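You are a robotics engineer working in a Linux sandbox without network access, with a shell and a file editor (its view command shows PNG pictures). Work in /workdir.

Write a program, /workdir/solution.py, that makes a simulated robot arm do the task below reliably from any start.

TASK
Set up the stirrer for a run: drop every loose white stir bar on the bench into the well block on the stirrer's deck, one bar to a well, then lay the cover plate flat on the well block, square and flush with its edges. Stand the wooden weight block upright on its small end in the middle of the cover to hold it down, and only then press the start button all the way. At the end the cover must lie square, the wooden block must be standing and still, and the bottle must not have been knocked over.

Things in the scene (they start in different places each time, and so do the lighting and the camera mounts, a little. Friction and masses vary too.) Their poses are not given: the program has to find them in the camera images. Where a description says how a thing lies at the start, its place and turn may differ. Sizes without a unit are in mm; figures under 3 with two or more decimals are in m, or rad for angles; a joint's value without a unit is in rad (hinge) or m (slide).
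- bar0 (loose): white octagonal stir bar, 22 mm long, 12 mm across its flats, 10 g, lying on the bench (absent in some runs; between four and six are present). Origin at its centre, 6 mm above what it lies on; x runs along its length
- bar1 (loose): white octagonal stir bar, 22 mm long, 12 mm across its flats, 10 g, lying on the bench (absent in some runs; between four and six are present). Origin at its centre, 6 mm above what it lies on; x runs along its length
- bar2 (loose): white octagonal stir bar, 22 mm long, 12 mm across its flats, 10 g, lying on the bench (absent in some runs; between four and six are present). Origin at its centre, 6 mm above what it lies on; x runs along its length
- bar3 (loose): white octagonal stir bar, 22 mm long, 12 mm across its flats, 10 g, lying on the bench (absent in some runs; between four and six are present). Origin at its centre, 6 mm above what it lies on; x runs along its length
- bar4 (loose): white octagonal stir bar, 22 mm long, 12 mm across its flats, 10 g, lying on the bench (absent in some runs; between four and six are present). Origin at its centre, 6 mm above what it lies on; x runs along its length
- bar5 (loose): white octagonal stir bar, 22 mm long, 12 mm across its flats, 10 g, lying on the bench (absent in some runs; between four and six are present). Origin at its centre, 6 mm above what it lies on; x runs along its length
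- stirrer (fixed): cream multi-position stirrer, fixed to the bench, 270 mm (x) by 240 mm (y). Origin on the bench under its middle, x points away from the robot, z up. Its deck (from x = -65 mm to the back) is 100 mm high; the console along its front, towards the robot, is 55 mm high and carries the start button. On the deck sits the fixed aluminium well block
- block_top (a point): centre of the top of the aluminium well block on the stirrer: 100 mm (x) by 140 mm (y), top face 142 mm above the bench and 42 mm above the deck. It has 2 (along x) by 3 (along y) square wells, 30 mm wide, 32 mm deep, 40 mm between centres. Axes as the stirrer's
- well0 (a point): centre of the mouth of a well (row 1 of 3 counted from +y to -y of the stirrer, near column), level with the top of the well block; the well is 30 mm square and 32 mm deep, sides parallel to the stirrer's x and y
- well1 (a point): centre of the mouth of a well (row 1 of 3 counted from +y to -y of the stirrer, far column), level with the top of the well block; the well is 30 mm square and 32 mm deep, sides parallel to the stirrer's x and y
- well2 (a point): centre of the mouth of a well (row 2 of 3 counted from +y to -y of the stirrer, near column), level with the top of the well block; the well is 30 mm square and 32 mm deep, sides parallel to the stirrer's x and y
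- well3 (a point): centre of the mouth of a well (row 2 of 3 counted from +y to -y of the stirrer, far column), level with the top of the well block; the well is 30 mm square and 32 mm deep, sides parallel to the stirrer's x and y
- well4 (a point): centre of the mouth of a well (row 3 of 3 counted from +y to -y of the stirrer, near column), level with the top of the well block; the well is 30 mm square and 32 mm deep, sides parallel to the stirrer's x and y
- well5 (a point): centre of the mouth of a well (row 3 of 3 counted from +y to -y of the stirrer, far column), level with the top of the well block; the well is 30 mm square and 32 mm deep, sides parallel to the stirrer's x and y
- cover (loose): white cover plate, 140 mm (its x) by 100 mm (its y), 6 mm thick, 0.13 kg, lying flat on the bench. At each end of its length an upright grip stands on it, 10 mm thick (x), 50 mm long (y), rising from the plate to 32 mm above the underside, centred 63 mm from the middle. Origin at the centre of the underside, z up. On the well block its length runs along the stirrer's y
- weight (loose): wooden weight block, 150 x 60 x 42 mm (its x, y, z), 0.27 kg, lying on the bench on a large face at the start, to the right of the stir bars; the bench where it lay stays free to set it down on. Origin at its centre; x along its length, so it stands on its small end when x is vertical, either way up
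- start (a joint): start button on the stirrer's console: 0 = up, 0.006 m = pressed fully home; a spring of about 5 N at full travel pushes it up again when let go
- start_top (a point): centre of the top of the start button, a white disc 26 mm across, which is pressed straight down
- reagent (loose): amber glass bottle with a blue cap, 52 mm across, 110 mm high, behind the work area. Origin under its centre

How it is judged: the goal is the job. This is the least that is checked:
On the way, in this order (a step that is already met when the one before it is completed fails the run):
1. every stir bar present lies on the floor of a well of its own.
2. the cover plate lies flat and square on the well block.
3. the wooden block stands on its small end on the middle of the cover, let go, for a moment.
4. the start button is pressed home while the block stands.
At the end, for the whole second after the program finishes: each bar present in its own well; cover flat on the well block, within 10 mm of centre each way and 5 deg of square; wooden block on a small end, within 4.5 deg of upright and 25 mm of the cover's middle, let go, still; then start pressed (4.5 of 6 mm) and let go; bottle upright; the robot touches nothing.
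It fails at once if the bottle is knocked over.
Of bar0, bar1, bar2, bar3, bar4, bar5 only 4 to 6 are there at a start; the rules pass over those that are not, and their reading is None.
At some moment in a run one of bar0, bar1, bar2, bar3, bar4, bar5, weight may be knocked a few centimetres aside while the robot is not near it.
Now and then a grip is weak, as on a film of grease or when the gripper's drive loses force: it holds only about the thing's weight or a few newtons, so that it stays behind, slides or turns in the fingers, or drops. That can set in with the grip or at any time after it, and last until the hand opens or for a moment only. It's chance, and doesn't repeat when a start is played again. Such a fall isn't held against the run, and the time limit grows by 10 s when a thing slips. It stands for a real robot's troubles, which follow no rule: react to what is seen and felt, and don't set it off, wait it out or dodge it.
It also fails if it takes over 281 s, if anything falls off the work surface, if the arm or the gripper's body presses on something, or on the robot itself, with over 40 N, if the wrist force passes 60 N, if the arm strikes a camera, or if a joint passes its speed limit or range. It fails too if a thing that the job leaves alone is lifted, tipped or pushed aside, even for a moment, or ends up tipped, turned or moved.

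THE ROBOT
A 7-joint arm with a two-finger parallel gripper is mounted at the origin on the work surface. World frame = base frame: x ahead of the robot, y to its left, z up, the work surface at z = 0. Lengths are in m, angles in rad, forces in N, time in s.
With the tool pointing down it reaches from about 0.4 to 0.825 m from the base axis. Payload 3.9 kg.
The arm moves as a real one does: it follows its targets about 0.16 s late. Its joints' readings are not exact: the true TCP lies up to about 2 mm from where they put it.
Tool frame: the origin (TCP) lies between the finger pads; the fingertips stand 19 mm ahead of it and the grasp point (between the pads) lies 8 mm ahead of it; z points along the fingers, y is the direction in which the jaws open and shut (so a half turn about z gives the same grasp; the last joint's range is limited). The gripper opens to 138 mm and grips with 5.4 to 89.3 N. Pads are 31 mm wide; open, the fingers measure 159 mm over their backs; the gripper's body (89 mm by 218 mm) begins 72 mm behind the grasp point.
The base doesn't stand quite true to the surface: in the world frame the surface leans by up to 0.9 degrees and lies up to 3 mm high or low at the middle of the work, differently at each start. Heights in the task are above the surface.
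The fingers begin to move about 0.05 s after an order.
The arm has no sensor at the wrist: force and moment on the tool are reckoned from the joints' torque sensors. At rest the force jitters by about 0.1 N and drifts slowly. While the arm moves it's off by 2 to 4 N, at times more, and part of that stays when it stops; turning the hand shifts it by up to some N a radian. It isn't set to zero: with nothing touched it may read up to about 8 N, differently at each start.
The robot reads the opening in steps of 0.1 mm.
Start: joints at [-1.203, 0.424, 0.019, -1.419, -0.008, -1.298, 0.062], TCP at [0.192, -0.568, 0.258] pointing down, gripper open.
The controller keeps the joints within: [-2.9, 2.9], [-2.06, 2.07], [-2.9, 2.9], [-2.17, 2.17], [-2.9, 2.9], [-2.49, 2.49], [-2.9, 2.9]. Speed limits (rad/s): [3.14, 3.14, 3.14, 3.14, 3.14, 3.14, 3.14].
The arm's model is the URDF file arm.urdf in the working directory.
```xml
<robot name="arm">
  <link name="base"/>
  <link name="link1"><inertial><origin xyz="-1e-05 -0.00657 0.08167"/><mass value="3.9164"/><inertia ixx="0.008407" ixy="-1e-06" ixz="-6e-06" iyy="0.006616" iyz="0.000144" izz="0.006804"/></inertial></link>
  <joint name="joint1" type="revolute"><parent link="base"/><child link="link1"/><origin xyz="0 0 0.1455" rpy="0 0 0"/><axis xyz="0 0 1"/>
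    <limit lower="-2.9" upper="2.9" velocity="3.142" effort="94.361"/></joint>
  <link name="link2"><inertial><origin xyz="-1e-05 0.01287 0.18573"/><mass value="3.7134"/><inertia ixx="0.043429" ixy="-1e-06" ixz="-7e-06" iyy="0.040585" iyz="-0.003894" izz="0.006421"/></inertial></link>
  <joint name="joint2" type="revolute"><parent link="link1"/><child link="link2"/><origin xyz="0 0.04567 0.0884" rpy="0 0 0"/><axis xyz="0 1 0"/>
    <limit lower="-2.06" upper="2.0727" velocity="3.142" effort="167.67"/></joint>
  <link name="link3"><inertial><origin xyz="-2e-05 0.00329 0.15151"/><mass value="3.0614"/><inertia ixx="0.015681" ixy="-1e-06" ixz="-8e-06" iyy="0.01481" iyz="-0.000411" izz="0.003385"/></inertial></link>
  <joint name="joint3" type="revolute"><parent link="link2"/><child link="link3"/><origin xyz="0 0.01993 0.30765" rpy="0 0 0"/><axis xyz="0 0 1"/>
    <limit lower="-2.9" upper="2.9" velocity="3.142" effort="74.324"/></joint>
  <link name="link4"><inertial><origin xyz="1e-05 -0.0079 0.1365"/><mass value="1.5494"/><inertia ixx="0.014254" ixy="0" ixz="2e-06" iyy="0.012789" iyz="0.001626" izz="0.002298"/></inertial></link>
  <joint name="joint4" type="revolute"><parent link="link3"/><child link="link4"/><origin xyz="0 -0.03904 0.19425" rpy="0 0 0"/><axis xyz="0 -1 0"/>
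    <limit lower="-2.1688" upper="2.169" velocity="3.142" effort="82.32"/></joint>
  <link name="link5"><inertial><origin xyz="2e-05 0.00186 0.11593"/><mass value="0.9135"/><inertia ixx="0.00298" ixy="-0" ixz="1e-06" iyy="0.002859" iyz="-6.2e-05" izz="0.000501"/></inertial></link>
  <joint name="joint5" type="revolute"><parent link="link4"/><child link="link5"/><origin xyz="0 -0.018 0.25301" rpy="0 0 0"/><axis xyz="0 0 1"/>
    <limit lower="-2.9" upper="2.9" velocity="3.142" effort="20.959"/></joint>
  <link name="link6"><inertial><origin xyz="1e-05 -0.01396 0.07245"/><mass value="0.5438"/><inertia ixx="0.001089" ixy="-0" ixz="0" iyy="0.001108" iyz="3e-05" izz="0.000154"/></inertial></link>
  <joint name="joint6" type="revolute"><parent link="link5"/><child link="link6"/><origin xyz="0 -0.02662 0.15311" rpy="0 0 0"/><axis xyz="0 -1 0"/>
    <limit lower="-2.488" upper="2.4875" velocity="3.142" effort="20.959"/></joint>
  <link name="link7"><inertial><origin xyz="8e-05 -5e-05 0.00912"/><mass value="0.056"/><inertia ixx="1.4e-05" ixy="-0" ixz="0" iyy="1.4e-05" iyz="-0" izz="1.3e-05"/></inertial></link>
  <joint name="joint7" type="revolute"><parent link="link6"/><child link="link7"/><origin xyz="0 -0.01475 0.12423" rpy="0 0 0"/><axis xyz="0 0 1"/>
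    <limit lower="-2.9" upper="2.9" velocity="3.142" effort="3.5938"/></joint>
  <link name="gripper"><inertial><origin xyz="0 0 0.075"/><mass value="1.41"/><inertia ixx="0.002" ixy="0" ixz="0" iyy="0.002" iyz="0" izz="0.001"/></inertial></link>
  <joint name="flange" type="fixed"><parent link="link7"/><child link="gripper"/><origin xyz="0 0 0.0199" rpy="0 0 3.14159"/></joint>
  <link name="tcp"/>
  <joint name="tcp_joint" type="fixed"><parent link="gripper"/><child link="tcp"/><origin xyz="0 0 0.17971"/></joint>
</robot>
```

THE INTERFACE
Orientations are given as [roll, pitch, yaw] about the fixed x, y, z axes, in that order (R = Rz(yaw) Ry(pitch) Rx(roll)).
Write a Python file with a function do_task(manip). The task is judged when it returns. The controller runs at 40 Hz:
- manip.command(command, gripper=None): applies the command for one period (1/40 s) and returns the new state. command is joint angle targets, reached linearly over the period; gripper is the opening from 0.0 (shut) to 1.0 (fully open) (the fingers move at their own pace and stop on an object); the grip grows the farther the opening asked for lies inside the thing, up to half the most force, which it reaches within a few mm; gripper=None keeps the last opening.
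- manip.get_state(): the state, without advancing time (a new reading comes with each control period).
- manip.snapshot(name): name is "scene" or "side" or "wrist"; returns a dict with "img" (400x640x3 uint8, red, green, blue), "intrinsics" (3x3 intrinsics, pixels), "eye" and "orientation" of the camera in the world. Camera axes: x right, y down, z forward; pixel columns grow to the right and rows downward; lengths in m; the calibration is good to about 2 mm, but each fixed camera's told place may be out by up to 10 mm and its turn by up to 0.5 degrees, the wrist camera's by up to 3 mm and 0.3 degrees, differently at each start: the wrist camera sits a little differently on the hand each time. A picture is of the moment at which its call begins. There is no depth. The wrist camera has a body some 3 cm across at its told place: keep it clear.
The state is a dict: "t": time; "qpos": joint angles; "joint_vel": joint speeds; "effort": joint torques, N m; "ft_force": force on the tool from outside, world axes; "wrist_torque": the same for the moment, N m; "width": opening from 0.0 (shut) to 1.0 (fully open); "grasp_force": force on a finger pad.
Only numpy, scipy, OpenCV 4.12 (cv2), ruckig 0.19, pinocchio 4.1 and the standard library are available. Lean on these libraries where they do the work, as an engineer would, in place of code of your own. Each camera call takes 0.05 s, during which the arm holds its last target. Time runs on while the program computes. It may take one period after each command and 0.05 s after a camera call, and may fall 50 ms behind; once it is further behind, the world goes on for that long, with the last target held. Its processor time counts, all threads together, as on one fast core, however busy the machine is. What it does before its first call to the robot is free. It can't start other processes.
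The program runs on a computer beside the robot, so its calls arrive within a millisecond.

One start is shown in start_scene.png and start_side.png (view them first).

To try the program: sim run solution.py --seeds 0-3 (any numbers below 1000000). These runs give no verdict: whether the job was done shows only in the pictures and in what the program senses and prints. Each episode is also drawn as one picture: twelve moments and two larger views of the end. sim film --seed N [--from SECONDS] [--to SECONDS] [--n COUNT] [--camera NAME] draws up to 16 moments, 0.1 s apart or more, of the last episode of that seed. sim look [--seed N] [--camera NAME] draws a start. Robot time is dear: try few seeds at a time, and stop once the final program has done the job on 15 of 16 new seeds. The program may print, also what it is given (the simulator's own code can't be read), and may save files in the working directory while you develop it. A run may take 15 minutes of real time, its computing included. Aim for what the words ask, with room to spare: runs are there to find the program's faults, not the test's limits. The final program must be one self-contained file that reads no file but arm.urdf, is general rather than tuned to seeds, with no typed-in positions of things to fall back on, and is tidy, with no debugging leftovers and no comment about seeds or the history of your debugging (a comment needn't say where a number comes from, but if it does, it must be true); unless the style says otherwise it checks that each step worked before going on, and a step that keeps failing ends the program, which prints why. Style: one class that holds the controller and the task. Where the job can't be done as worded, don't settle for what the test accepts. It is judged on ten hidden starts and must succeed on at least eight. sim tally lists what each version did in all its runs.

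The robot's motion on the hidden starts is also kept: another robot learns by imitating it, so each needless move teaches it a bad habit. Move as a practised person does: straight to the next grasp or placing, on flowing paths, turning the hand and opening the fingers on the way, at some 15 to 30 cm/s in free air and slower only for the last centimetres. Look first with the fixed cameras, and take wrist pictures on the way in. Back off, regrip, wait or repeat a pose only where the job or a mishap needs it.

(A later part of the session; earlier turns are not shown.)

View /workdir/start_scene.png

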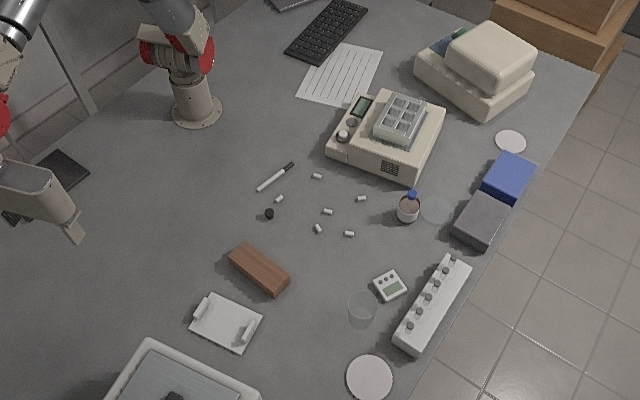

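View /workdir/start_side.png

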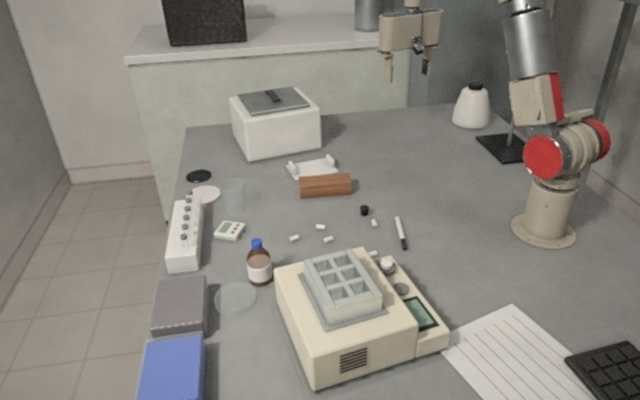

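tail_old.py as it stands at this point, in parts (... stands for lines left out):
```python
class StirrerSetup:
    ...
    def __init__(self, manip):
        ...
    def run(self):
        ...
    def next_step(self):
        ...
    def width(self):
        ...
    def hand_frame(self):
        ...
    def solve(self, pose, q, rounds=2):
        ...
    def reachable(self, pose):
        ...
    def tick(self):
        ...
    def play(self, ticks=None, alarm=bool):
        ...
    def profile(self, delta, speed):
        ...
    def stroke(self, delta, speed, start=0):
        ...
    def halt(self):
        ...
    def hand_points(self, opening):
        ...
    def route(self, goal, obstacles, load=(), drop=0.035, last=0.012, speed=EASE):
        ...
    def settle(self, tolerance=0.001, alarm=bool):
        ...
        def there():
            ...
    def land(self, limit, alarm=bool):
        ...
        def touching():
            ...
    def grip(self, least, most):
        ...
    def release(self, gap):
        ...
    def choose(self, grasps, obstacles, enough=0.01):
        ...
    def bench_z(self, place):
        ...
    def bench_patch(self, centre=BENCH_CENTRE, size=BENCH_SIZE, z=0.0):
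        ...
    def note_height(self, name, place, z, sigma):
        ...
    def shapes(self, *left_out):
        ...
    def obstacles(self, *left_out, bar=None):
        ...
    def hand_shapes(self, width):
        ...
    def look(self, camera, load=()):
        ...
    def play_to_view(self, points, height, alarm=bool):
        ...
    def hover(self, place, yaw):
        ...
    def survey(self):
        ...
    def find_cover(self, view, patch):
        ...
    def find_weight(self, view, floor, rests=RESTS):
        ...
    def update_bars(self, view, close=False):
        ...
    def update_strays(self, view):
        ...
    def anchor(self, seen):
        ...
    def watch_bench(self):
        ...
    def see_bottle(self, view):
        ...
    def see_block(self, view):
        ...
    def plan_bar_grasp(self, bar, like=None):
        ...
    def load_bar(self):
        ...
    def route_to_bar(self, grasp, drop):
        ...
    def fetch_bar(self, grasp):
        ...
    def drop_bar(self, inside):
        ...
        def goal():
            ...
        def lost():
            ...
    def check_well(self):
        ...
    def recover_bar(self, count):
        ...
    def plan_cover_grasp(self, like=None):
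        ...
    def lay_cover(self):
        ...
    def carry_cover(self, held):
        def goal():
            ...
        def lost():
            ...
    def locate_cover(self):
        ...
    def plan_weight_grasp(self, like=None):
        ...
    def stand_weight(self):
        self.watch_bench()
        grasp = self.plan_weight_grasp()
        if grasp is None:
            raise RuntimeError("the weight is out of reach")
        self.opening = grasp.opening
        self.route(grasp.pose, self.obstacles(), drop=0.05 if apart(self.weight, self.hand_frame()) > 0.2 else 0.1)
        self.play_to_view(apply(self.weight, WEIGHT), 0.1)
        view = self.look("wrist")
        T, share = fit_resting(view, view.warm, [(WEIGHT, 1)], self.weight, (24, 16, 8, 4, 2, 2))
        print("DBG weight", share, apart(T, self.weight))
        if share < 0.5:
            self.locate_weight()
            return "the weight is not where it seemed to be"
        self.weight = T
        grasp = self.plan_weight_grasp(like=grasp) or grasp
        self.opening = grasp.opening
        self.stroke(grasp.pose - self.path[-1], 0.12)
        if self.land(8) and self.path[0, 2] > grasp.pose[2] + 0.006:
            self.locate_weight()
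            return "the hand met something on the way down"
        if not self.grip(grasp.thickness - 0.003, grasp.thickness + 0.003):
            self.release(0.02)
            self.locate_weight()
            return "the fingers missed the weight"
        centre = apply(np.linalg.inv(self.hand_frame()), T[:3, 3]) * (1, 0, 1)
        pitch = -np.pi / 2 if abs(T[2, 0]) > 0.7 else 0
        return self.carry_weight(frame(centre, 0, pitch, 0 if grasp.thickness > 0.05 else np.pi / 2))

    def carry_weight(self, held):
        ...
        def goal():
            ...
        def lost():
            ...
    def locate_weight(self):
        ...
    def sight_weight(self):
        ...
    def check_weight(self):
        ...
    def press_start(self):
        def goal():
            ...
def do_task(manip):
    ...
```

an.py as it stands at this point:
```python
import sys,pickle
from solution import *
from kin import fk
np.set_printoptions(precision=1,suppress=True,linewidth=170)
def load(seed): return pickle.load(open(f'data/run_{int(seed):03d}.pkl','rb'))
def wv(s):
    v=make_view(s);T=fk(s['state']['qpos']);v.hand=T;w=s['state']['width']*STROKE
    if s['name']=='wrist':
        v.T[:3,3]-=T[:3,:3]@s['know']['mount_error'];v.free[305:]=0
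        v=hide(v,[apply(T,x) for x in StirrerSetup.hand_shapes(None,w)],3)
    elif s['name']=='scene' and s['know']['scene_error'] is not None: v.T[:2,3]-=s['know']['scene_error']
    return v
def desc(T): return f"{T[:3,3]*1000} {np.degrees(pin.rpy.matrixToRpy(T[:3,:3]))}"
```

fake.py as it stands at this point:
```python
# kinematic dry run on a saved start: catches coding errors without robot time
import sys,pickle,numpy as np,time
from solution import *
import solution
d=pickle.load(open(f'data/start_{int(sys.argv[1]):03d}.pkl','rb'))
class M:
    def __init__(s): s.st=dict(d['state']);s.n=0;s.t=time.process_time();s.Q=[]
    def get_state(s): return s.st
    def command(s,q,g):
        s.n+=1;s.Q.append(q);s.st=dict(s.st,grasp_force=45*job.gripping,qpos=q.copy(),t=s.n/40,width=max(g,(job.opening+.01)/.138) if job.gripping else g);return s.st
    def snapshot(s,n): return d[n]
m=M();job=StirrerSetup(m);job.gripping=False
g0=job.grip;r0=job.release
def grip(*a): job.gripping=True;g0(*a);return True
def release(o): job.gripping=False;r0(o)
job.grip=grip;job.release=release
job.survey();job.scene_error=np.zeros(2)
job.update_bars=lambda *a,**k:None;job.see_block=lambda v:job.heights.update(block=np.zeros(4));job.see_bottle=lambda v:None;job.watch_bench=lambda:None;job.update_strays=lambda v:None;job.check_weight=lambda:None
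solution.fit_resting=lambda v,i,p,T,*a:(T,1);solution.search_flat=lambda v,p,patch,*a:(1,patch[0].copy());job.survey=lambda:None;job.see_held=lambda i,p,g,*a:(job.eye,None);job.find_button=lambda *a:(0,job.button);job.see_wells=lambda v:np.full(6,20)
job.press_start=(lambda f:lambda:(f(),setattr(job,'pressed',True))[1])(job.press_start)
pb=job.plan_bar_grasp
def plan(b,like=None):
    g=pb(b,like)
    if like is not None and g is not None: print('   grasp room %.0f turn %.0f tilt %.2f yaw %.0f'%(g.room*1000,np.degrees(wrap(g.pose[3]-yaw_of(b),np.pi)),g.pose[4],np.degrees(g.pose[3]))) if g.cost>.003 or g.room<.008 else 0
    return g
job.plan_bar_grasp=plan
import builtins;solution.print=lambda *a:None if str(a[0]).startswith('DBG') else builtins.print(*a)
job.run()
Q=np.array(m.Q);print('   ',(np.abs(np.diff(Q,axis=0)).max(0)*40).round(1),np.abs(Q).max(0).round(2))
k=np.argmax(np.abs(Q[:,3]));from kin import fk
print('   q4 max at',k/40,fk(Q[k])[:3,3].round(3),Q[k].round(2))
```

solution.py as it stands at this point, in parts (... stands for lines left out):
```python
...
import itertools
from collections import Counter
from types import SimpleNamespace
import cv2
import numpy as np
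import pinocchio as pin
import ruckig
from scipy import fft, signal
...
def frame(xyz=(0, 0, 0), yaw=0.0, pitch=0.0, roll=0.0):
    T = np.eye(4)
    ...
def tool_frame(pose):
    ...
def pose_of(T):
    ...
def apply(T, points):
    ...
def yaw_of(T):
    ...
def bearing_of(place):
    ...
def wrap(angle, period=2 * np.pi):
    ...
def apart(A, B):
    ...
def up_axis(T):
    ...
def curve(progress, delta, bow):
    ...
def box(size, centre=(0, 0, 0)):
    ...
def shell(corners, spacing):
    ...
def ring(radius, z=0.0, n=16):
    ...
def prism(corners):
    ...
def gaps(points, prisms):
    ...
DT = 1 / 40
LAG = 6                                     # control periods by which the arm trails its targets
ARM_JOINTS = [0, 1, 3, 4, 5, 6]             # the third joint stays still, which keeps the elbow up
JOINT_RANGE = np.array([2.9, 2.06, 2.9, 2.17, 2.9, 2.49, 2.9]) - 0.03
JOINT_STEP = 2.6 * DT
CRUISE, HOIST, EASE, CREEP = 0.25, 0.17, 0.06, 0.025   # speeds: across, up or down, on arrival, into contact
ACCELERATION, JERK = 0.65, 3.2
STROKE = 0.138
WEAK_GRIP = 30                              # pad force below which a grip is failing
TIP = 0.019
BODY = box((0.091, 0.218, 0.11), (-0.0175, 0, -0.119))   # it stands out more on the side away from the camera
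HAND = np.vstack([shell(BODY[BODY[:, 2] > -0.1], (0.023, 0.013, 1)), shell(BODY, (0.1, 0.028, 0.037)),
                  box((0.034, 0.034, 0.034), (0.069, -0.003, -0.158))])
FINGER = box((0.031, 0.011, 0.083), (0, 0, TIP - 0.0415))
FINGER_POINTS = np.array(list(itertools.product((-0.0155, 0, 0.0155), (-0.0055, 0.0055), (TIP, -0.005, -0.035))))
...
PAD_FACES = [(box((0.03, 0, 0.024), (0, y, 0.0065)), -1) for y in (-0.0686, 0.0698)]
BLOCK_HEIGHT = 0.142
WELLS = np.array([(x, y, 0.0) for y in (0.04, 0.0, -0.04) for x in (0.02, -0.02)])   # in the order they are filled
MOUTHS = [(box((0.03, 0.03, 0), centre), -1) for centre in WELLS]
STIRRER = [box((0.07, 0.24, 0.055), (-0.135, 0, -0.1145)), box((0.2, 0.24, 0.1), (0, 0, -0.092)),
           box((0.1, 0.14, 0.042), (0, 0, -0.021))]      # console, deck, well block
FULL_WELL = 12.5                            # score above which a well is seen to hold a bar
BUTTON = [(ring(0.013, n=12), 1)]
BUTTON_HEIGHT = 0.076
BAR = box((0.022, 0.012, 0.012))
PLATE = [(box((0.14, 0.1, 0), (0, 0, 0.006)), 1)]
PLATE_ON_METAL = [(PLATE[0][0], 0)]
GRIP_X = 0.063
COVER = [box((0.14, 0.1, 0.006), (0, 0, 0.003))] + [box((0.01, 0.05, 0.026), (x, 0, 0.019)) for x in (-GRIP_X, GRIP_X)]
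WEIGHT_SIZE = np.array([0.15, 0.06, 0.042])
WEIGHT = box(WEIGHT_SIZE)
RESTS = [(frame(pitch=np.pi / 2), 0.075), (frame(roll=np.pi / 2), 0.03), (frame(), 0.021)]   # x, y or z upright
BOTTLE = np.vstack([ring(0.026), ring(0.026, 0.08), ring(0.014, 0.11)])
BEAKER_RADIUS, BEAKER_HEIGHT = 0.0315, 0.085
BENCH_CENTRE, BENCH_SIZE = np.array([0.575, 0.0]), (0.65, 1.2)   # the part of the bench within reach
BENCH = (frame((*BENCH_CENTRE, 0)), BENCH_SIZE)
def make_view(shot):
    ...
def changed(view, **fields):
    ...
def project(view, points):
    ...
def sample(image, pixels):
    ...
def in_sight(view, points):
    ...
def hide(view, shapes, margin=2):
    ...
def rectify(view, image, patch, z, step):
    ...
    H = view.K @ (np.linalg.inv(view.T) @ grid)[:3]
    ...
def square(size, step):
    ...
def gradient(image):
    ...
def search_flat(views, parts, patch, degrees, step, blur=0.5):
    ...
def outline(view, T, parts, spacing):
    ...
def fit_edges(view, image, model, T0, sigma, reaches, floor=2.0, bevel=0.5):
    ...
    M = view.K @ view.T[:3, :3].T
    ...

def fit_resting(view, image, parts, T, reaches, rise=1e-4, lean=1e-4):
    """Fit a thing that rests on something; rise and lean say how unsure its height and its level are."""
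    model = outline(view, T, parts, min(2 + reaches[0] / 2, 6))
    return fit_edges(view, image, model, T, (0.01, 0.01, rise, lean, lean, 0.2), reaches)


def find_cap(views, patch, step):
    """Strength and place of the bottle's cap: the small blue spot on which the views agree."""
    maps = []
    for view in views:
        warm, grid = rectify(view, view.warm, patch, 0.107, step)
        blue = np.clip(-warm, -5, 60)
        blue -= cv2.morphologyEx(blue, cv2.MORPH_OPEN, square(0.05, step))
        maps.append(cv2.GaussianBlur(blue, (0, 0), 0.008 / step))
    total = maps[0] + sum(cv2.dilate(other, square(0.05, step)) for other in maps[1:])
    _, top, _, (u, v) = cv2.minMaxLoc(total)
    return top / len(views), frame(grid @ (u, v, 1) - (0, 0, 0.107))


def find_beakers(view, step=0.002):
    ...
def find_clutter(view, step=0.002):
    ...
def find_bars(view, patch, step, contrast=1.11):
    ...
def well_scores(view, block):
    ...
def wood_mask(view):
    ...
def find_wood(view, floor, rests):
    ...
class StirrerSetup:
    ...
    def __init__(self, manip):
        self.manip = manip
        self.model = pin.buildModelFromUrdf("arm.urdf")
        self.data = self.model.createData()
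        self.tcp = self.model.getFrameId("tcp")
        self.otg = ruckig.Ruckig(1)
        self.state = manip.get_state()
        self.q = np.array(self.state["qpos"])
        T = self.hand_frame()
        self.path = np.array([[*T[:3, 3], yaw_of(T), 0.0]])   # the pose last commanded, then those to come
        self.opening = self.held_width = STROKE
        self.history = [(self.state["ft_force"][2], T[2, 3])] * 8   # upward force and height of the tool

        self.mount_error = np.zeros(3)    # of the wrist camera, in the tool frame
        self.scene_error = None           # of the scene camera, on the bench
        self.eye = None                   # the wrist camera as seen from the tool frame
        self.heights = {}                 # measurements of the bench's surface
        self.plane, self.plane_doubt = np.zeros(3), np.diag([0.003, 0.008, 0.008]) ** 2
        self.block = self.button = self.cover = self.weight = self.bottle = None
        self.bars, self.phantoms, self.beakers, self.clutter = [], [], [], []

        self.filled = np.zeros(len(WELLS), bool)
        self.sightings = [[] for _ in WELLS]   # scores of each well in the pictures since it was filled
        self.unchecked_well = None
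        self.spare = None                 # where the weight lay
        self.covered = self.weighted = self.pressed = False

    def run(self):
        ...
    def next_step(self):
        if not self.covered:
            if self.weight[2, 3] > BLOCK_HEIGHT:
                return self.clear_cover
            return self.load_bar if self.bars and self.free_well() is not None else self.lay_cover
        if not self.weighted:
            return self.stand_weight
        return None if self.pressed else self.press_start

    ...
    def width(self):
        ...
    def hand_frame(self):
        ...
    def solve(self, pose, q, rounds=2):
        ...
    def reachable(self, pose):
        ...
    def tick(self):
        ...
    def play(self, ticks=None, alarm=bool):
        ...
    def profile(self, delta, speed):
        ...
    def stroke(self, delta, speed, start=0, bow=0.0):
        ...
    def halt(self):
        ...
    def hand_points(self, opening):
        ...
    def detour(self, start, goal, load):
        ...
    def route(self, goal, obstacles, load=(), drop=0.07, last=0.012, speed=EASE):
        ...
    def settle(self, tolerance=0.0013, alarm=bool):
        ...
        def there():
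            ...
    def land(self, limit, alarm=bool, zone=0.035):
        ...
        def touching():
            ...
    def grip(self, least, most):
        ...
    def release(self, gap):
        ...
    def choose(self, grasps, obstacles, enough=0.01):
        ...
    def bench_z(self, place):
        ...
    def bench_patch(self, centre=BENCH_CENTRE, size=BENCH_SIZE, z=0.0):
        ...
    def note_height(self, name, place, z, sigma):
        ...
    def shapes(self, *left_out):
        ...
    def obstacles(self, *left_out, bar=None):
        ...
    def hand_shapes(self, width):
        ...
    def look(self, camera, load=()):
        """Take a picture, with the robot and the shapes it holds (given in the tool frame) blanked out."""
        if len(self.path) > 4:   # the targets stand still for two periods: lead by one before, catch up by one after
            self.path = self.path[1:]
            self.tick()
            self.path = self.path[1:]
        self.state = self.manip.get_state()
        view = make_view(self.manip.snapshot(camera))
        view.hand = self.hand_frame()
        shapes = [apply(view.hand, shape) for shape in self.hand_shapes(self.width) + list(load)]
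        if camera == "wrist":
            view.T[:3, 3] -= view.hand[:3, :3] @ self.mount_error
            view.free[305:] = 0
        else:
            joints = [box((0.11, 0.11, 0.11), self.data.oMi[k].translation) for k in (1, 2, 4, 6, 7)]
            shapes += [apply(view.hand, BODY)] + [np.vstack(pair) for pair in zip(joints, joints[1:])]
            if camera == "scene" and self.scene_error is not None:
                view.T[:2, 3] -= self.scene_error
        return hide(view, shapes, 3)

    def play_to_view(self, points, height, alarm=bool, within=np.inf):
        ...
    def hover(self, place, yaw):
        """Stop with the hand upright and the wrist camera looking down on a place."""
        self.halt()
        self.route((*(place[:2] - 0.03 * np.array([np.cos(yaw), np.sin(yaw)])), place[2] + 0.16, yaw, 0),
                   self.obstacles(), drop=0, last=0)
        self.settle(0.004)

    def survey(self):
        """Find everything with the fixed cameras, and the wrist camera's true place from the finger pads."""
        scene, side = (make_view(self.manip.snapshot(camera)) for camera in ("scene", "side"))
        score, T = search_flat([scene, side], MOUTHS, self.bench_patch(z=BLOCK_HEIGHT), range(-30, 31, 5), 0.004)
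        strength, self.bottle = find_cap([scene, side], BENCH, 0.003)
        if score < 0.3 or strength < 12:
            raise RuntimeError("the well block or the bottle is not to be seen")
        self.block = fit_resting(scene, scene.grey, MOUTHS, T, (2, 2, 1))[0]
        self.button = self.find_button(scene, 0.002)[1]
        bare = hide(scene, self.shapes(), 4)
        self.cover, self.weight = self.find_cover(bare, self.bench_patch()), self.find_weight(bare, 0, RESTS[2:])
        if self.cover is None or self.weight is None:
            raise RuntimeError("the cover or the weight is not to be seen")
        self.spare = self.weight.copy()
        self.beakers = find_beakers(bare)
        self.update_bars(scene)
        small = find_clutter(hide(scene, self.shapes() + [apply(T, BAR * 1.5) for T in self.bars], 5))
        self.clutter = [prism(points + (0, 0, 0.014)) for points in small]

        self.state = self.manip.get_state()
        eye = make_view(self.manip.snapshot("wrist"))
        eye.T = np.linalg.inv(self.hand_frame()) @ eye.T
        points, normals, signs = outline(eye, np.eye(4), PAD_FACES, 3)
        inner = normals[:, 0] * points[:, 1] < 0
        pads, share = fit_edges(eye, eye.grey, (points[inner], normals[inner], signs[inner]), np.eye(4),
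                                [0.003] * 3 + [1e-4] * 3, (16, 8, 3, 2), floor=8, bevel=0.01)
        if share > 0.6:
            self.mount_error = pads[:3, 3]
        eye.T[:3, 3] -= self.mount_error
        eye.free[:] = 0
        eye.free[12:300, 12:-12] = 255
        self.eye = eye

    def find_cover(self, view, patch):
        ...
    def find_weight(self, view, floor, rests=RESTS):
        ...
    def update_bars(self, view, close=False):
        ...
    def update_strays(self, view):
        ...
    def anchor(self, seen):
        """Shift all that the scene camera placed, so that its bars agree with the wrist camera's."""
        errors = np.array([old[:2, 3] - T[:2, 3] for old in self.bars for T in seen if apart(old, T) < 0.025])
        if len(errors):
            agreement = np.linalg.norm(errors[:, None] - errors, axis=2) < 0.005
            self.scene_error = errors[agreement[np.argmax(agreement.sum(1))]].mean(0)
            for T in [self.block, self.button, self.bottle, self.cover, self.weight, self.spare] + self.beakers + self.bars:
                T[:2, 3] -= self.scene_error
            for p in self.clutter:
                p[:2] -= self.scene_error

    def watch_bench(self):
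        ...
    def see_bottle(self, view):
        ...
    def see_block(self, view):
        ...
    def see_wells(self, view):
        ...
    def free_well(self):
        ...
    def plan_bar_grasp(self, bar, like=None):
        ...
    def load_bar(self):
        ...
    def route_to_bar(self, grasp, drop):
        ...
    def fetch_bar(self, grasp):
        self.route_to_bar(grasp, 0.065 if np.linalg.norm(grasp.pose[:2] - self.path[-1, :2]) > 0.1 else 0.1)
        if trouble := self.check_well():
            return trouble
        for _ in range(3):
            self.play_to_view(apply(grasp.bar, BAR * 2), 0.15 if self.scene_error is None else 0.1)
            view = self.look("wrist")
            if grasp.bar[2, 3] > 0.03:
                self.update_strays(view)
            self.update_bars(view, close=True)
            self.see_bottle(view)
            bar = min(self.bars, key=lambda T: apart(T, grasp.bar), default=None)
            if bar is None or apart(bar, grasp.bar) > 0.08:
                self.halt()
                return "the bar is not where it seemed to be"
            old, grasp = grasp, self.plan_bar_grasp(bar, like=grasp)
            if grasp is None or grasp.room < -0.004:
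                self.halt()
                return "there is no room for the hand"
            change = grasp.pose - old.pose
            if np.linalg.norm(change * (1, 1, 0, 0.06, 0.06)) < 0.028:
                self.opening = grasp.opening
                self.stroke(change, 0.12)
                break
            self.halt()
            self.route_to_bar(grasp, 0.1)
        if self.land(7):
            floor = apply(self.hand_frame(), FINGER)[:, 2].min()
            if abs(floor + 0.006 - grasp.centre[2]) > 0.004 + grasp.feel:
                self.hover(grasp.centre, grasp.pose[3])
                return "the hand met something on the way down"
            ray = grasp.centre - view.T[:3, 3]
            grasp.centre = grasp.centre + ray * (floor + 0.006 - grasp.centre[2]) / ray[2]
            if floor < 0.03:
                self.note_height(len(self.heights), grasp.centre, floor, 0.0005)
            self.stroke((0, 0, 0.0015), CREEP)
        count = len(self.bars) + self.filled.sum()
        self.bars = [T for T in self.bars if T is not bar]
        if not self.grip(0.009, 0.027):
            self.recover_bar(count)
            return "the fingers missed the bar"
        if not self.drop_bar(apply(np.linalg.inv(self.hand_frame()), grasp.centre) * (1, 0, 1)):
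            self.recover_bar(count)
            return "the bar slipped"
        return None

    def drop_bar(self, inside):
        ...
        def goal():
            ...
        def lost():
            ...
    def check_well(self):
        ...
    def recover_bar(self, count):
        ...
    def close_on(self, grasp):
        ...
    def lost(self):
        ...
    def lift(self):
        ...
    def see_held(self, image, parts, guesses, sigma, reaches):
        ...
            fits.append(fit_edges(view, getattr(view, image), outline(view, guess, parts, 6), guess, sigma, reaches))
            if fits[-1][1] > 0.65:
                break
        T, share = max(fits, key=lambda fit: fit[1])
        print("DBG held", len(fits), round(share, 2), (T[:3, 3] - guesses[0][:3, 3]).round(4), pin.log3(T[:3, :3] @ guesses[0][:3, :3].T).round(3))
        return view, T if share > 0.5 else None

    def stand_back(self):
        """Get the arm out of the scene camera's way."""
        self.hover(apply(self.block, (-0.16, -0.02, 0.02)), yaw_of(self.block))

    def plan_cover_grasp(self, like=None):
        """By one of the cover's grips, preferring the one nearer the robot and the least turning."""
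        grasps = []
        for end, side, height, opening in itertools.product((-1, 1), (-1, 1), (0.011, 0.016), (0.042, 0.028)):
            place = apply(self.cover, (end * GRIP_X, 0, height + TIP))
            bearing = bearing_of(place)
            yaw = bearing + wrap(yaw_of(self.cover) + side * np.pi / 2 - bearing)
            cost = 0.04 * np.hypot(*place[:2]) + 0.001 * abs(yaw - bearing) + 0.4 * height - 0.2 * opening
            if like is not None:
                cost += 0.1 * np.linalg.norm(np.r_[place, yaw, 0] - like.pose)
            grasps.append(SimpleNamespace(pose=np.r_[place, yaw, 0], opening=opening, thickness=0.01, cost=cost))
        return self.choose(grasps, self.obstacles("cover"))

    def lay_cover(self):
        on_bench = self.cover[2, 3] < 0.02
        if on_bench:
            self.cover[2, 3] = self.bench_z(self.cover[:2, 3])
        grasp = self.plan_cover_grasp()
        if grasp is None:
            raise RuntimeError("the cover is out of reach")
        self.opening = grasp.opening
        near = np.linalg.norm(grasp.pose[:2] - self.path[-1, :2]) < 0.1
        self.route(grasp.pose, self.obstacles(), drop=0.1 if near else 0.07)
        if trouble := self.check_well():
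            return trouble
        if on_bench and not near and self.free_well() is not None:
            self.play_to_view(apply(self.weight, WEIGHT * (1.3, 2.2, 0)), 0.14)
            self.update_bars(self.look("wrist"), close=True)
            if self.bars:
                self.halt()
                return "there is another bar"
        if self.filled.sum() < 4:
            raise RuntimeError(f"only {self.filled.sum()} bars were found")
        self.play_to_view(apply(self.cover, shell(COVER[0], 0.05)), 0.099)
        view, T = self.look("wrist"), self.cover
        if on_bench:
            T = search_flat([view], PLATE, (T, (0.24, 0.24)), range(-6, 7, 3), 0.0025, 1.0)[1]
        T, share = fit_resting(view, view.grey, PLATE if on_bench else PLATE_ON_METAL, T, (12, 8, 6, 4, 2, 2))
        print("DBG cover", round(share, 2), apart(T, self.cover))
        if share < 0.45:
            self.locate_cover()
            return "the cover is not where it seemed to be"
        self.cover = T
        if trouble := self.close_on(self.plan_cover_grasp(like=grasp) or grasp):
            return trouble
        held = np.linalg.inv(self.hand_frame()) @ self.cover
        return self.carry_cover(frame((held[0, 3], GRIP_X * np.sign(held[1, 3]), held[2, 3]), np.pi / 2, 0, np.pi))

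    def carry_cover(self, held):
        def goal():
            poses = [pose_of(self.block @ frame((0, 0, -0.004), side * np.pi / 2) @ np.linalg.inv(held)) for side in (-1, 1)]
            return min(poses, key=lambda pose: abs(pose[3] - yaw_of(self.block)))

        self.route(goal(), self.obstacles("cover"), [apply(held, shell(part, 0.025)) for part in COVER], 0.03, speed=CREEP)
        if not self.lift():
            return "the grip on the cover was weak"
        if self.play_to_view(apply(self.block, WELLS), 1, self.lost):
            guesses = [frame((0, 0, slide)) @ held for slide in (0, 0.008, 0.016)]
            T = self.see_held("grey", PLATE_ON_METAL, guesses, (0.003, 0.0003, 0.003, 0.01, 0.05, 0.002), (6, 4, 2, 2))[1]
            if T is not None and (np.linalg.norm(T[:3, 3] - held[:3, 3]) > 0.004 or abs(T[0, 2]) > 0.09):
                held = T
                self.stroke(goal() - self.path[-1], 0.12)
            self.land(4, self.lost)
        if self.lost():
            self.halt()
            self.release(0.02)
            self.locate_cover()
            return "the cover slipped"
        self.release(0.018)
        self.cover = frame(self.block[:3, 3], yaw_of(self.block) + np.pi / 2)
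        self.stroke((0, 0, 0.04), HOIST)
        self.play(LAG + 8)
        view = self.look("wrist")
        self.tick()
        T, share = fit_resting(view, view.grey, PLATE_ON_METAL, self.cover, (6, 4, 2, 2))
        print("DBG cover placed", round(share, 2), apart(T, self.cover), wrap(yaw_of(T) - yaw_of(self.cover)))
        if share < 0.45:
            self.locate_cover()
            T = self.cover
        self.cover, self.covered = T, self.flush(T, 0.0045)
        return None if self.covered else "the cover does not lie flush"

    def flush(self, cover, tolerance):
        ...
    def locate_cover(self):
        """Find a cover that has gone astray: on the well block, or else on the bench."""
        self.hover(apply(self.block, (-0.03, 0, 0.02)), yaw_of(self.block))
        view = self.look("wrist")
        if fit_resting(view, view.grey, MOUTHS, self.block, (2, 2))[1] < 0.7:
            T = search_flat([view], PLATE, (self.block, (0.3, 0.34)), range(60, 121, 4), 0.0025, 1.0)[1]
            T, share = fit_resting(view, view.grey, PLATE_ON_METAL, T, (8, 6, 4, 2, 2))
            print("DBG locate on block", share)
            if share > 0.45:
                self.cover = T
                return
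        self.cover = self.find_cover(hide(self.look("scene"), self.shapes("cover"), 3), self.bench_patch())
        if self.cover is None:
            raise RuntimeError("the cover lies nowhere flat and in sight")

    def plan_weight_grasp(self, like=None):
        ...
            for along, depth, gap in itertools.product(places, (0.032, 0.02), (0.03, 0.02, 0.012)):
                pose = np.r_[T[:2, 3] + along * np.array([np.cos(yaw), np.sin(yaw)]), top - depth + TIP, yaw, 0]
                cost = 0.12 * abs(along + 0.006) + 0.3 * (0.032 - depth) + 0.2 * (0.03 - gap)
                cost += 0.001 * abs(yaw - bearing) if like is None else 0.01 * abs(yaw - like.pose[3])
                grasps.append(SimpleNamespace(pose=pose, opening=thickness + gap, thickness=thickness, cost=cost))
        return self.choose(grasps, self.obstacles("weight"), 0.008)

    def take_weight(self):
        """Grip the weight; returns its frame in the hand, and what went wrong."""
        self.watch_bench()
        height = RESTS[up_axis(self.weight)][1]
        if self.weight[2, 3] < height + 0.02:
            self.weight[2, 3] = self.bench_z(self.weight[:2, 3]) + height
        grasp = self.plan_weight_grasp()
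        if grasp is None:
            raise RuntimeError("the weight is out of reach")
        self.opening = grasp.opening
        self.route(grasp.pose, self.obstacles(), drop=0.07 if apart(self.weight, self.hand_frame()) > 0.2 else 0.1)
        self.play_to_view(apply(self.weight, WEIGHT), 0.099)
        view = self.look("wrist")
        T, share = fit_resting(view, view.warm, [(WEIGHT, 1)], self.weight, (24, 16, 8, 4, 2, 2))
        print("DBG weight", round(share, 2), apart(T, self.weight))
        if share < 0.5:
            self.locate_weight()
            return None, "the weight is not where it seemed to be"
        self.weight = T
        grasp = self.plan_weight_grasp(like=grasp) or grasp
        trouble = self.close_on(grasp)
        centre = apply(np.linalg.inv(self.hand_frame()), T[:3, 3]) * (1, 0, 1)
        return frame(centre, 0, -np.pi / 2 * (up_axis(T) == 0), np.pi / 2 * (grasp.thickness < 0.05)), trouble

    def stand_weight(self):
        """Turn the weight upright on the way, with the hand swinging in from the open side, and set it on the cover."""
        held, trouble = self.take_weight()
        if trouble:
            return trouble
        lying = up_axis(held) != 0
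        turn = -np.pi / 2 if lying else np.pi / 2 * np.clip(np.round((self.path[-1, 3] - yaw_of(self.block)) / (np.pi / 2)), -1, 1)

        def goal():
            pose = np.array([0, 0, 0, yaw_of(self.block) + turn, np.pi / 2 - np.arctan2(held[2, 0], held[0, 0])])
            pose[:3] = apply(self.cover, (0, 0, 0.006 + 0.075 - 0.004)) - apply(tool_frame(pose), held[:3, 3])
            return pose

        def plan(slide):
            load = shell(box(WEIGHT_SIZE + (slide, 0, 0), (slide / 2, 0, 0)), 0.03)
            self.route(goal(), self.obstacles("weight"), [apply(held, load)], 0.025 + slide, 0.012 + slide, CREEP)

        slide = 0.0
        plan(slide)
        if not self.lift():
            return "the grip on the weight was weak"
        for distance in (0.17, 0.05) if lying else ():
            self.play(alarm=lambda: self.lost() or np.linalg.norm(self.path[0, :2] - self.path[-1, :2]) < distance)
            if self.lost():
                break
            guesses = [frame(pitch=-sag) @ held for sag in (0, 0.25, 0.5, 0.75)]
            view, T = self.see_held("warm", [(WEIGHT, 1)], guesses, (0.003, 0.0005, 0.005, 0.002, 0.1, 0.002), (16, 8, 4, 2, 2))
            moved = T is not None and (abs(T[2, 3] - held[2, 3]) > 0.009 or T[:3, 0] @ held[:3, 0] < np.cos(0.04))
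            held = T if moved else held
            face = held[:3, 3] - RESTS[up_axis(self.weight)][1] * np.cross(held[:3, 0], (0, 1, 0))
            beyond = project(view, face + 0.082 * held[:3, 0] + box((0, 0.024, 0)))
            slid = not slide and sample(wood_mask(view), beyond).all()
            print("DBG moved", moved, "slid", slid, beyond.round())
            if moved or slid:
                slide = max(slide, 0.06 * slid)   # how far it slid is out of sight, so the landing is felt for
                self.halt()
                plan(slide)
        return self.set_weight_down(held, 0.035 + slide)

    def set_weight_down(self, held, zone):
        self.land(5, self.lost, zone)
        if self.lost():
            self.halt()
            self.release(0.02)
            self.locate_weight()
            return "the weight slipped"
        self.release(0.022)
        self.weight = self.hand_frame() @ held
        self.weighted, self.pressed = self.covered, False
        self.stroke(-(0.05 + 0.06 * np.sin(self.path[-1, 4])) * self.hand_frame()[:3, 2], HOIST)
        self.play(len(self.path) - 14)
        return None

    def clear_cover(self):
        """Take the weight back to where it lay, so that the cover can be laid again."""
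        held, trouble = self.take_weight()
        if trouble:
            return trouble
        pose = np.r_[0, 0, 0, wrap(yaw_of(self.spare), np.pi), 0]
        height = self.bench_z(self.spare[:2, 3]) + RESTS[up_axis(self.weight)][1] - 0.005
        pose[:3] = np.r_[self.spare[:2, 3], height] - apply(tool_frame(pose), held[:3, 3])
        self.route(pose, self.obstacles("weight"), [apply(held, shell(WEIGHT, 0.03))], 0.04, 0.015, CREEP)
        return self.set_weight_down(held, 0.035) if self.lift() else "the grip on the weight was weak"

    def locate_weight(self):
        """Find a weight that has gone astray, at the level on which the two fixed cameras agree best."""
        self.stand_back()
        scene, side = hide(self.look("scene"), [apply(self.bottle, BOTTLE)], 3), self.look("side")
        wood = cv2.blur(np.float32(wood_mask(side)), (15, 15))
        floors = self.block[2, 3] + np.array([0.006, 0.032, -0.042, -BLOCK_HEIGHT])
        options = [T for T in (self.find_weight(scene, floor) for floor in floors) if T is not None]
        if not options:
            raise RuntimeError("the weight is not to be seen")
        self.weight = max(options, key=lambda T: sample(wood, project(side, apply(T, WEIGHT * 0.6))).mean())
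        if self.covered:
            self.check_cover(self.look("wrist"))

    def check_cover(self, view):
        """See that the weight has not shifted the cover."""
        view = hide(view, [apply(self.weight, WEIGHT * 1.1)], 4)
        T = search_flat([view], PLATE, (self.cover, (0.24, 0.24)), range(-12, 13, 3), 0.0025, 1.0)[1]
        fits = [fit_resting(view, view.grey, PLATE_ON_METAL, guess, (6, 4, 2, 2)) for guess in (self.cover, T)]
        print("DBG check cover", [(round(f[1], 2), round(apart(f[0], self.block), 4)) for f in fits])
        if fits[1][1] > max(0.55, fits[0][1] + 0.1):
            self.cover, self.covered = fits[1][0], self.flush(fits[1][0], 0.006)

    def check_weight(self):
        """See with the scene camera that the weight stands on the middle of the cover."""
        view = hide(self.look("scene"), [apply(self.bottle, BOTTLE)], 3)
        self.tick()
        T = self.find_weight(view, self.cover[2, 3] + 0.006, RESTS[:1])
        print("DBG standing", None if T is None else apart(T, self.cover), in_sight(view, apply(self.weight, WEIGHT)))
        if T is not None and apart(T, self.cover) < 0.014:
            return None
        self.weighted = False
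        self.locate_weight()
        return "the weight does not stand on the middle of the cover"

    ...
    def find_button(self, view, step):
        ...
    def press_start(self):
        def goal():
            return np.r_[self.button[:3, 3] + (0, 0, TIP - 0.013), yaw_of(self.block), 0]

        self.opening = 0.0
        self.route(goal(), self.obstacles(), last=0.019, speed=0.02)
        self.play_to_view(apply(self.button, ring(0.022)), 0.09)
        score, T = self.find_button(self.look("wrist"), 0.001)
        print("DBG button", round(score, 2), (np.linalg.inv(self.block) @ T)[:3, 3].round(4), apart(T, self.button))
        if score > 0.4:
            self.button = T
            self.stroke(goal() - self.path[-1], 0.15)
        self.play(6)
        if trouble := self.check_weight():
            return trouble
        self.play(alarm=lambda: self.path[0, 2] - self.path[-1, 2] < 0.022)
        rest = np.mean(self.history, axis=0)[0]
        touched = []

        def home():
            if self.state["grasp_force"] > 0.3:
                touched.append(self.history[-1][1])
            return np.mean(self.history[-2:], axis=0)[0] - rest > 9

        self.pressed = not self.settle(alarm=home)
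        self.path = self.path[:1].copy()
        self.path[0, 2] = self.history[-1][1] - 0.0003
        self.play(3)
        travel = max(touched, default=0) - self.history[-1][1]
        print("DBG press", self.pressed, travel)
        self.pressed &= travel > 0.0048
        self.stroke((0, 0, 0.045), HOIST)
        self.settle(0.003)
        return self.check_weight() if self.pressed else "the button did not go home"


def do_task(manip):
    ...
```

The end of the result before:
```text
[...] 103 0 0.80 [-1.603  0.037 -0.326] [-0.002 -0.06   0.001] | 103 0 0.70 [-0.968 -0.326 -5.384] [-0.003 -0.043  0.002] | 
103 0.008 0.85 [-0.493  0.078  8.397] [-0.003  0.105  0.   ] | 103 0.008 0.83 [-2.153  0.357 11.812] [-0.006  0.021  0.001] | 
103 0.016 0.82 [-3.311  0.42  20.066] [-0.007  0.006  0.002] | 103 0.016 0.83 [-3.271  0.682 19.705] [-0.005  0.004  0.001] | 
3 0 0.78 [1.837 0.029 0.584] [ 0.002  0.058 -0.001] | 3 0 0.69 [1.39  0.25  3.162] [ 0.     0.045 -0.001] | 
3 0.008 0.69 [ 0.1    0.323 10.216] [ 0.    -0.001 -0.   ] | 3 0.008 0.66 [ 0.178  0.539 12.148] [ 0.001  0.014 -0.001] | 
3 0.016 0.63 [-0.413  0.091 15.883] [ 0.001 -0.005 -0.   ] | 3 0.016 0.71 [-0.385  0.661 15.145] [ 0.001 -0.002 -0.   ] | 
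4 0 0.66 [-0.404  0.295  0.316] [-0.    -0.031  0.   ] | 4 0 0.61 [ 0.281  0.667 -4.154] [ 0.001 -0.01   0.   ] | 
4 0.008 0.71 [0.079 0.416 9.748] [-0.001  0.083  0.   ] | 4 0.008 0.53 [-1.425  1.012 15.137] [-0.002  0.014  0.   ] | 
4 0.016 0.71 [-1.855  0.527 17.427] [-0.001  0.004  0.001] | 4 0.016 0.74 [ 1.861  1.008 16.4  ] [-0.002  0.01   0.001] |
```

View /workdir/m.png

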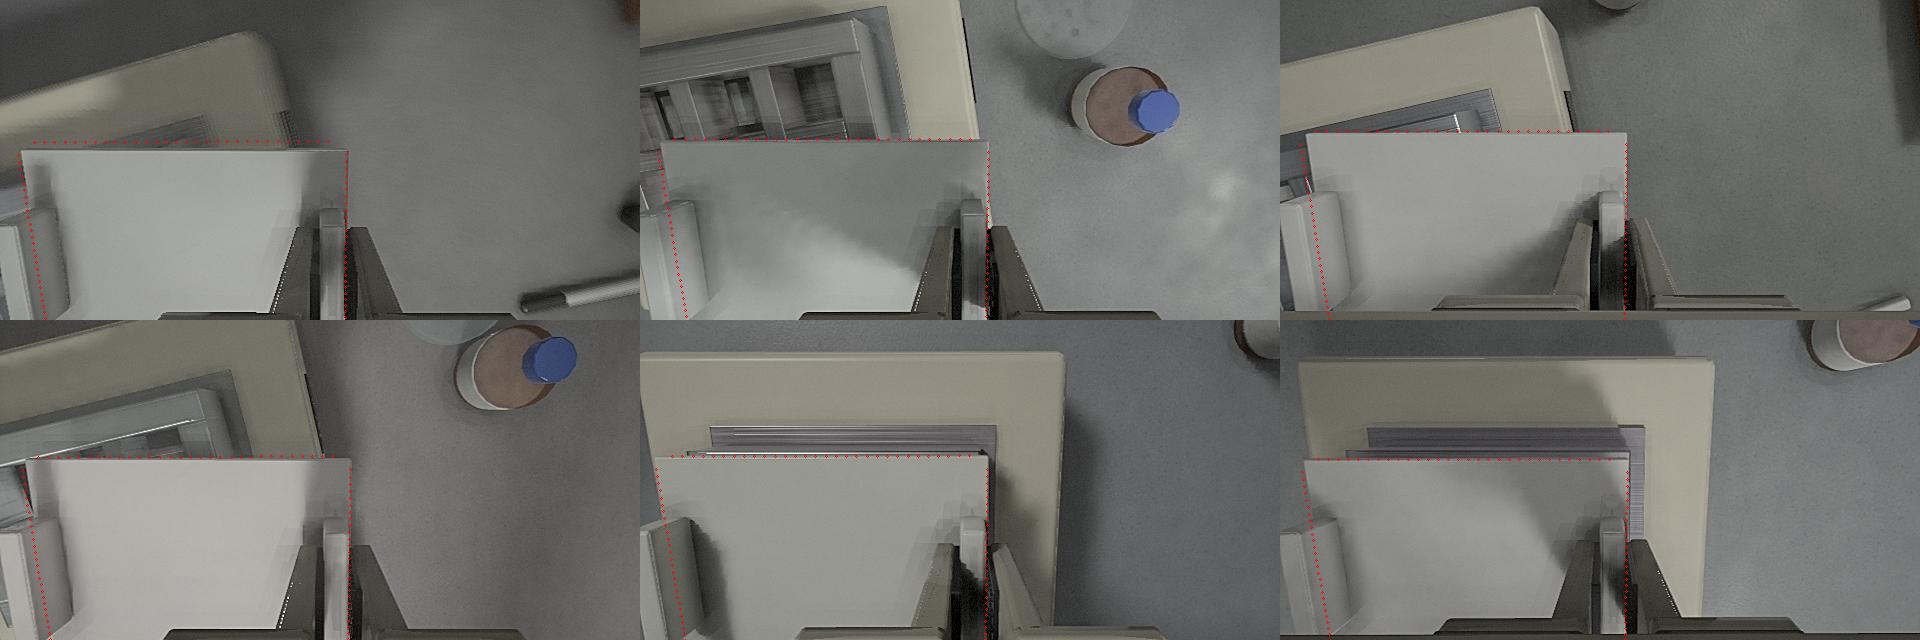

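```bash
cd /workdir && cat > ed.py <<'E'
class Ed:
    def __init__(s,f): s.f=f;s.s=open(f).read()
    def rep(s,a,b):
        assert s.s.count(a)==1,(s.s.count(a),a)
        s.s=s.s.replace(a,b)
    def between(s,a,b,new):
        i=s.s.index(a);j=s.s.index(b,i);s.s=s.s[:i]+new+s.s[j:]
    def save(s): open(s.f,'w').write(s.s)
E
python - <<'E'
from ed import Ed
e=Ed('tail.py')
e.rep("return self.clear_cover","return self.move_weight")
e.rep("            return self.stand_weight\n","            return self.move_weight\n")
e.rep("        self.scene_error = None           # of the scene camera, on the bench\n","        self.scene_error = None           # of the scene camera's place\n        self.block_seen = None            # where the scene camera puts the well block\n")
e.rep("view.T[:2, 3] -= self.scene_error","view.T[:3, 3] -= self.scene_error")
e.rep("        self.button = self.find_button(scene","        self.block_seen = self.block[:3, 3].copy()\n        self.button = self.find_button(scene")
e.rep("            self.scene_error = errors[agreement[np.argmax(agreement.sum(1))]].mean(0)","            self.scene_error = np.r_[errors[agreement[np.argmax(agreement.sum(1))]].mean(0), 0]")
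e.rep("T[:2, 3] -= self.scene_error\n            for p","T[:3, 3] -= self.scene_error\n            for p")
e.rep("p[:2] -= self.scene_error","p[:2] -= self.scene_error[:2]")
e.between("    def stand_back","    def plan_cover_grasp",'''    def set_down(self, zone=0.035):
        """Lower the held thing until it is felt to rest, and let go; False if it slipped out before."""
        if not self.lost() and not self.land(4.5, self.lost, zone) and not self.lost():
            self.stroke((0, 0, -0.01), CREEP)
            self.land(4.5, self.lost)
        rests = not self.lost()
        if not rests:
            self.halt()
        self.release(0.022)
        return rests

    def over_block(self):
        """Look down on the well block from above the height of a standing weight."""
        self.hover(apply(self.block, (-0.02, 0, 0.05)), yaw_of(self.block))
        return self.look("wrist")

''')
e.between("            guesses = [frame((0, 0, slide))","        self.cover = frame(self.block[:3, 3], yaw_of",'''            T = self.see_held("grey", PLATE_ON_METAL, [held], [0.005] + [1e-4] * 5, (14, 8, 4, 2, 2))[1]
            held = held if T is None else T
            self.stroke(goal() - self.path[-1], EASE)
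        if not self.set_down():
            self.locate_cover()
            return "the cover slipped"
''')
e.rep("T, share = fit_resting(view, view.grey, PLATE_ON_METAL, self.cover, (6, 4, 2, 2))\n        print","T, share = fit_cover(view, self.cover, (6, 4, 2, 2))\n        print")
e.rep("T, share = fit_resting(view, view.grey, PLATE if on_bench else PLATE_ON_METAL, T, (12, 8, 6, 4, 2, 2))","T, share = fit_cover(view, T, (8, 6, 4, 2, 2))")
e.rep('''        self.hover(apply(self.block, (-0.03, 0, 0.02)), yaw_of(self.block))
        view = self.look("wrist")
''','''        view = self.over_block()
''')
e.rep("T, share = fit_resting(view, view.grey, PLATE_ON_METAL, T, (8, 6, 4, 2, 2))","T, share = fit_cover(view, T, (8, 6, 4, 2, 2))")
e.rep('''    def take_weight(self):
        """Grip the weight; returns its frame in the hand, and what went wrong."""
''','''    def move_weight(self):
        """Grip the weight, to stand it on the cover or, if the cover must be laid again, to take it off."""
''')
e.between('            return None, "the weight is not where','        lying = up_axis(held)','''            return "the weight is not where it seemed to be"
        self.weight = T
        grasp = self.plan_weight_grasp(like=grasp) or grasp
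        if self.covered and T[2, 3] > BLOCK_HEIGHT:
            self.check_cover(view)
        if trouble := self.close_on(grasp):
            return trouble
        centre = apply(np.linalg.inv(self.hand_frame()), T[:3, 3]) * (1, 0, 1)
        held = frame(centre, 0, -np.pi / 2 * (up_axis(T) == 0), np.pi / 2 * (grasp.thickness < 0.05))
        return self.stand_weight(held) if self.covered else self.put_weight_aside(held)

    def stand_weight(self, held):
        """Turn the weight upright on the way, with the hand swinging in from the open side, and set it on the cover."""
        self.scene_error = self.block_seen - self.block[:3, 3]   # from now on the scene camera is to be true here
''')
e.between("        self.land(5, self.lost, zone)","        self.weighted, self.pressed = self.covered",'''        rests = self.set_down(zone)
        self.weight = self.hand_frame() @ held
        if not rests:
            self.locate_weight()
            return "the weight slipped"
''')
e.between("    def clear_cover","        pose = np.r_[0, 0, 0, wrap(yaw_of(self.spare)",'''    def put_weight_aside(self, held):
''')
e.rep("        self.stand_back()\n","        view = self.over_block()\n")
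e.rep('''        if self.covered:
            self.check_cover(self.look("wrist"))''','''        if self.covered:
            self.check_cover(view)''')
e.rep("fits = [fit_resting(view, view.grey, PLATE_ON_METAL, guess, (6, 4, 2, 2)) for","fits = [fit_cover(view, guess, (6, 4, 2, 2)) for")
e.rep('''        self.weighted = False
        self.locate_weight()
''','''        self.halt()
        self.weighted = False
        if T is not None and apart(T, self.cover) < 0.07:
            self.weight = T
        else:
            self.locate_weight()
''')
e.save()
e=Ed('head.py')
e.rep('''def find_cap(''','''def fit_cover(view, T, reaches):
    """Fit the cover by those edges of its plate that the grips leave in sight."""
    view = hide(view, [apply(T, grip) for grip in COVER[1:]], 4)
    return fit_resting(view, view.grey, PLATE if T[2, 3] < 0.02 else PLATE_ON_METAL, T, reaches)


def find_cap(''')
e.save()
e=Ed('an.py');e.rep("v.T[:2,3]-=s['know']['scene_error']","v.T[:len(s['know']['scene_error']),3]-=s['know']['scene_error']");e.save()
e=Ed('fake.py');e.rep("np.zeros(2)","np.zeros(3)");e.save()
E
cat head.py tail.py > solution.py; export OPENBLAS_NUM_THREADS=1; python fake.py 3
cat > b16.py <<'E'
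from an import *
class M:
    def __init__(s,d): s.d=d
    def get_state(s): return s.d[0]['state']
    def snapshot(s,n): return next(x for x in s.d if x['name']==n)
for sd in sys.argv[1:]:
    r=load(sd);j=StirrerSetup(M(r['shots']));j.survey();K=r['shots'][-1]['know'];j.block=K['block']
    for i,s in enumerate(r['shots']):
        k=s['know']
        if s['who']=='check_weight':
            v=make_view(s);v.T[:3,3]-=j.block_seen-j.block[:3,3];T=j.find_weight(v,j.block[2,3]+.006,RESTS[:1]);print(sd,i,'standing',apply(np.linalg.inv(j.block),T[:3,3])*1000)
        if s['name']!='wrist': continue
        if s['who']=='carry_cover' and s['state']['grasp_force']<5:
            for d in((0,0),(.003,0),(0,.003),(0,-.003),(.008,0),(-.008,0),(0,.008),(0,-.008)):
                T,sh=fit_cover(wv(s),j.block@frame((*d,0),np.pi/2),(6,4,2,2));print('%.2f'%sh,apply(np.linalg.inv(j.block),T[:3,3])[:2]*1000,end=' ')
            print()
        if s['who']=='lay_cover' and r['shots'][i+1]['who']!='lay_cover':
            v=wv(s);T=search_flat([v], PLATE, (k['cover'], (0.24, 0.24)), range(-6, 7, 3), 0.0025, 1.0)[1];a=fit_cover(v,T,(8,6,4,2,2));b=fit_resting(v,v.grey,PLATE,T,(8,6,4,2,2));print(sd,'bench',a[1],b[1],apart(a[0],b[0]))
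        if s['who']=='take_weight' and k['weight'][2,3]>.15:
            j.weight=r['shots'][i+1]['know']['weight'];j.weight=fit_resting(wv(s),wv(s).warm,[(WEIGHT,1)],k['weight'],(24,16,8,4,2,2))[0]
            for d in((0,0),(.01,0),(0,.01),(0,-.01),(.02,.01)):
                j.cover=j.block@frame((*d,0),np.pi/2);j.check_cover(wv(s))
E
python b16.py 100 101 102 103 3 4 5
```

```text
   grasp room 17 turn -15 tilt 0.00 yaw 117
Done after 53.6 s.
    [0.8 0.6 0.  1.5 1.  2.  2.4] [1.2  0.88 0.03 2.14 1.39 1.96 1.97]
   q4 max at 3.7 [ 0.415 -0.134  0.01 ] [-0.26  0.46  0.03 -2.14 -0.02 -0.54 -0.11]
100 bench 0.6666666666666666 0.6481481481481481 0.003743057984014725
0.83 [ 0.4 -0.8] 0.77 [ 3.1 -1.1] 0.86 [ 0.2 -0.1] 0.88 [-0.1 -1.8] 0.73 [ 9.4 -1.5] 0.40 [-6.9 -0.3] 0.80 [0.1 8. ] 0.86 [ 0.1 -7.1] 
100 35 standing [-2.6 14.6 81. ]
DBG check cover [(np.float64(0.79), np.float64(0.002)), (np.float64(0.52), np.float64(0.0408))]
DBG check cover [(np.float64(0.57), np.float64(0.0081)), (np.float64(0.52), np.float64(0.0408))]
DBG check cover [(np.float64(0.6), np.float64(0.0107)), (np.float64(0.44), np.float64(0.0428))]
DBG check cover [(np.float64(0.71), np.float64(0.0094)), (np.float64(0.57), np.float64(0.0431))]
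DBG check cover [(np.float64(0.53), np.float64(0.0241)), (np.float64(0.44), np.float64(0.0428))]
100 42 standing [-0.8  1.6 81. ]
100 43 standing [-0.4  1.4 81. ]
101 bench 0.948051948051948 0.8990825688073395 5.170400179635799e-05
0.92 [ 2.5 -3.7] 0.85 [ 2.3 -3.5] 0.79 [2.3 4.2] 0.95 [ 2.5 -4.1] 0.70 [9.3 0.2] 0.36 [-7.9 -2.4] 0.85 [2.3 8.8] 0.80 [ 2.2 -5.9] 
101 28 standing [ 3.6 -4.6 81. ]
101 29 standing [ 3.6 -4.8 81. ]
102 bench 1.0 0.8532110091743119 7.735464329190696e-05
0.86 [ 1.2 -0.2] 0.76 [ 2.6 -1.4] 0.88 [ 1.3 -0.1] 0.82 [ 1.2 -0.2] 0.93 [ 7.6 -0.2] 0.36 [-8.3 -1.5] 0.70 [ 1.  11.9] 0.72 [ 1.1 -5.7] 
102 28 standing [-2.4  7.5 81. ]
102 29 standing [-2.3  7.6 81. ]
103 bench 0.9868421052631579 0.981651376146789 0.00011026854188909856
0.91 [ 0.8 -2.1] 0.90 [ 0.8 -2.1] 0.77 [0.5 2.3] 0.86 [ 0.8 -2.1] 0.49 [10.2 -3.1] 0.44 [-7.8 -1.4] 0.75 [ 0.6 10.5] 0.84 [ 0.6 -5.4] 
103 32 standing [-1.  -2.3 81. ]
103 33 standing [-1.  -2.9 81. ]
3 bench 0.9841269841269841 0.8556701030927835 0.0039052468975944396
3 bench 0.9814814814814815 0.5061728395061729 0.00018785430213068895
0.95 [0.8 0.6] 0.93 [0.8 0.7] 0.72 [0.9 0.8] 0.87 [ 0.9 -5.5] 0.64 [ 8.7 -0.8] 0.35 [-7.9  0.9] 0.81 [1.  7.8] 0.84 [ 1.  -5.7] 
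3 34 standing [ 2.2 -4.2 81. ]
3 35 standing [ 1.9 -3.4 81. ]
4 bench 0.9836065573770492 0.9032258064516129 0.0001414727839132732
0.79 [-0.3  0.2] 0.90 [2.8 0.1] 0.82 [-0.3  0.4] 0.74 [-0.5 -0.4] 0.93 [6.3 0.2] 0.57 [-8.4  1.6] 0.71 [-0.4 10.7] 0.81 [-0.6 -6.1] 
4 34 standing [ 3.4 -3.6 81. ]
4 35 standing [ 3.3 -3.6 81. ]
5 bench 0.9636363636363636 0.8777777777777778 0.00024608503109417156
0.86 [1.4 0.7] 0.83 [1.4 0.7] 0.84 [1.4 0.7] 0.80 [ 1.3 -5.9] 0.88 [7.7 2. ] 0.49 [-9.8 -0.4] 0.84 [1.  9.8] 0.80 [ 1.4 -6.1] 
5 31 standing [ 0.4  7.3 81. ]
5 32 standing [ 0.4  7.4 81. ]
```

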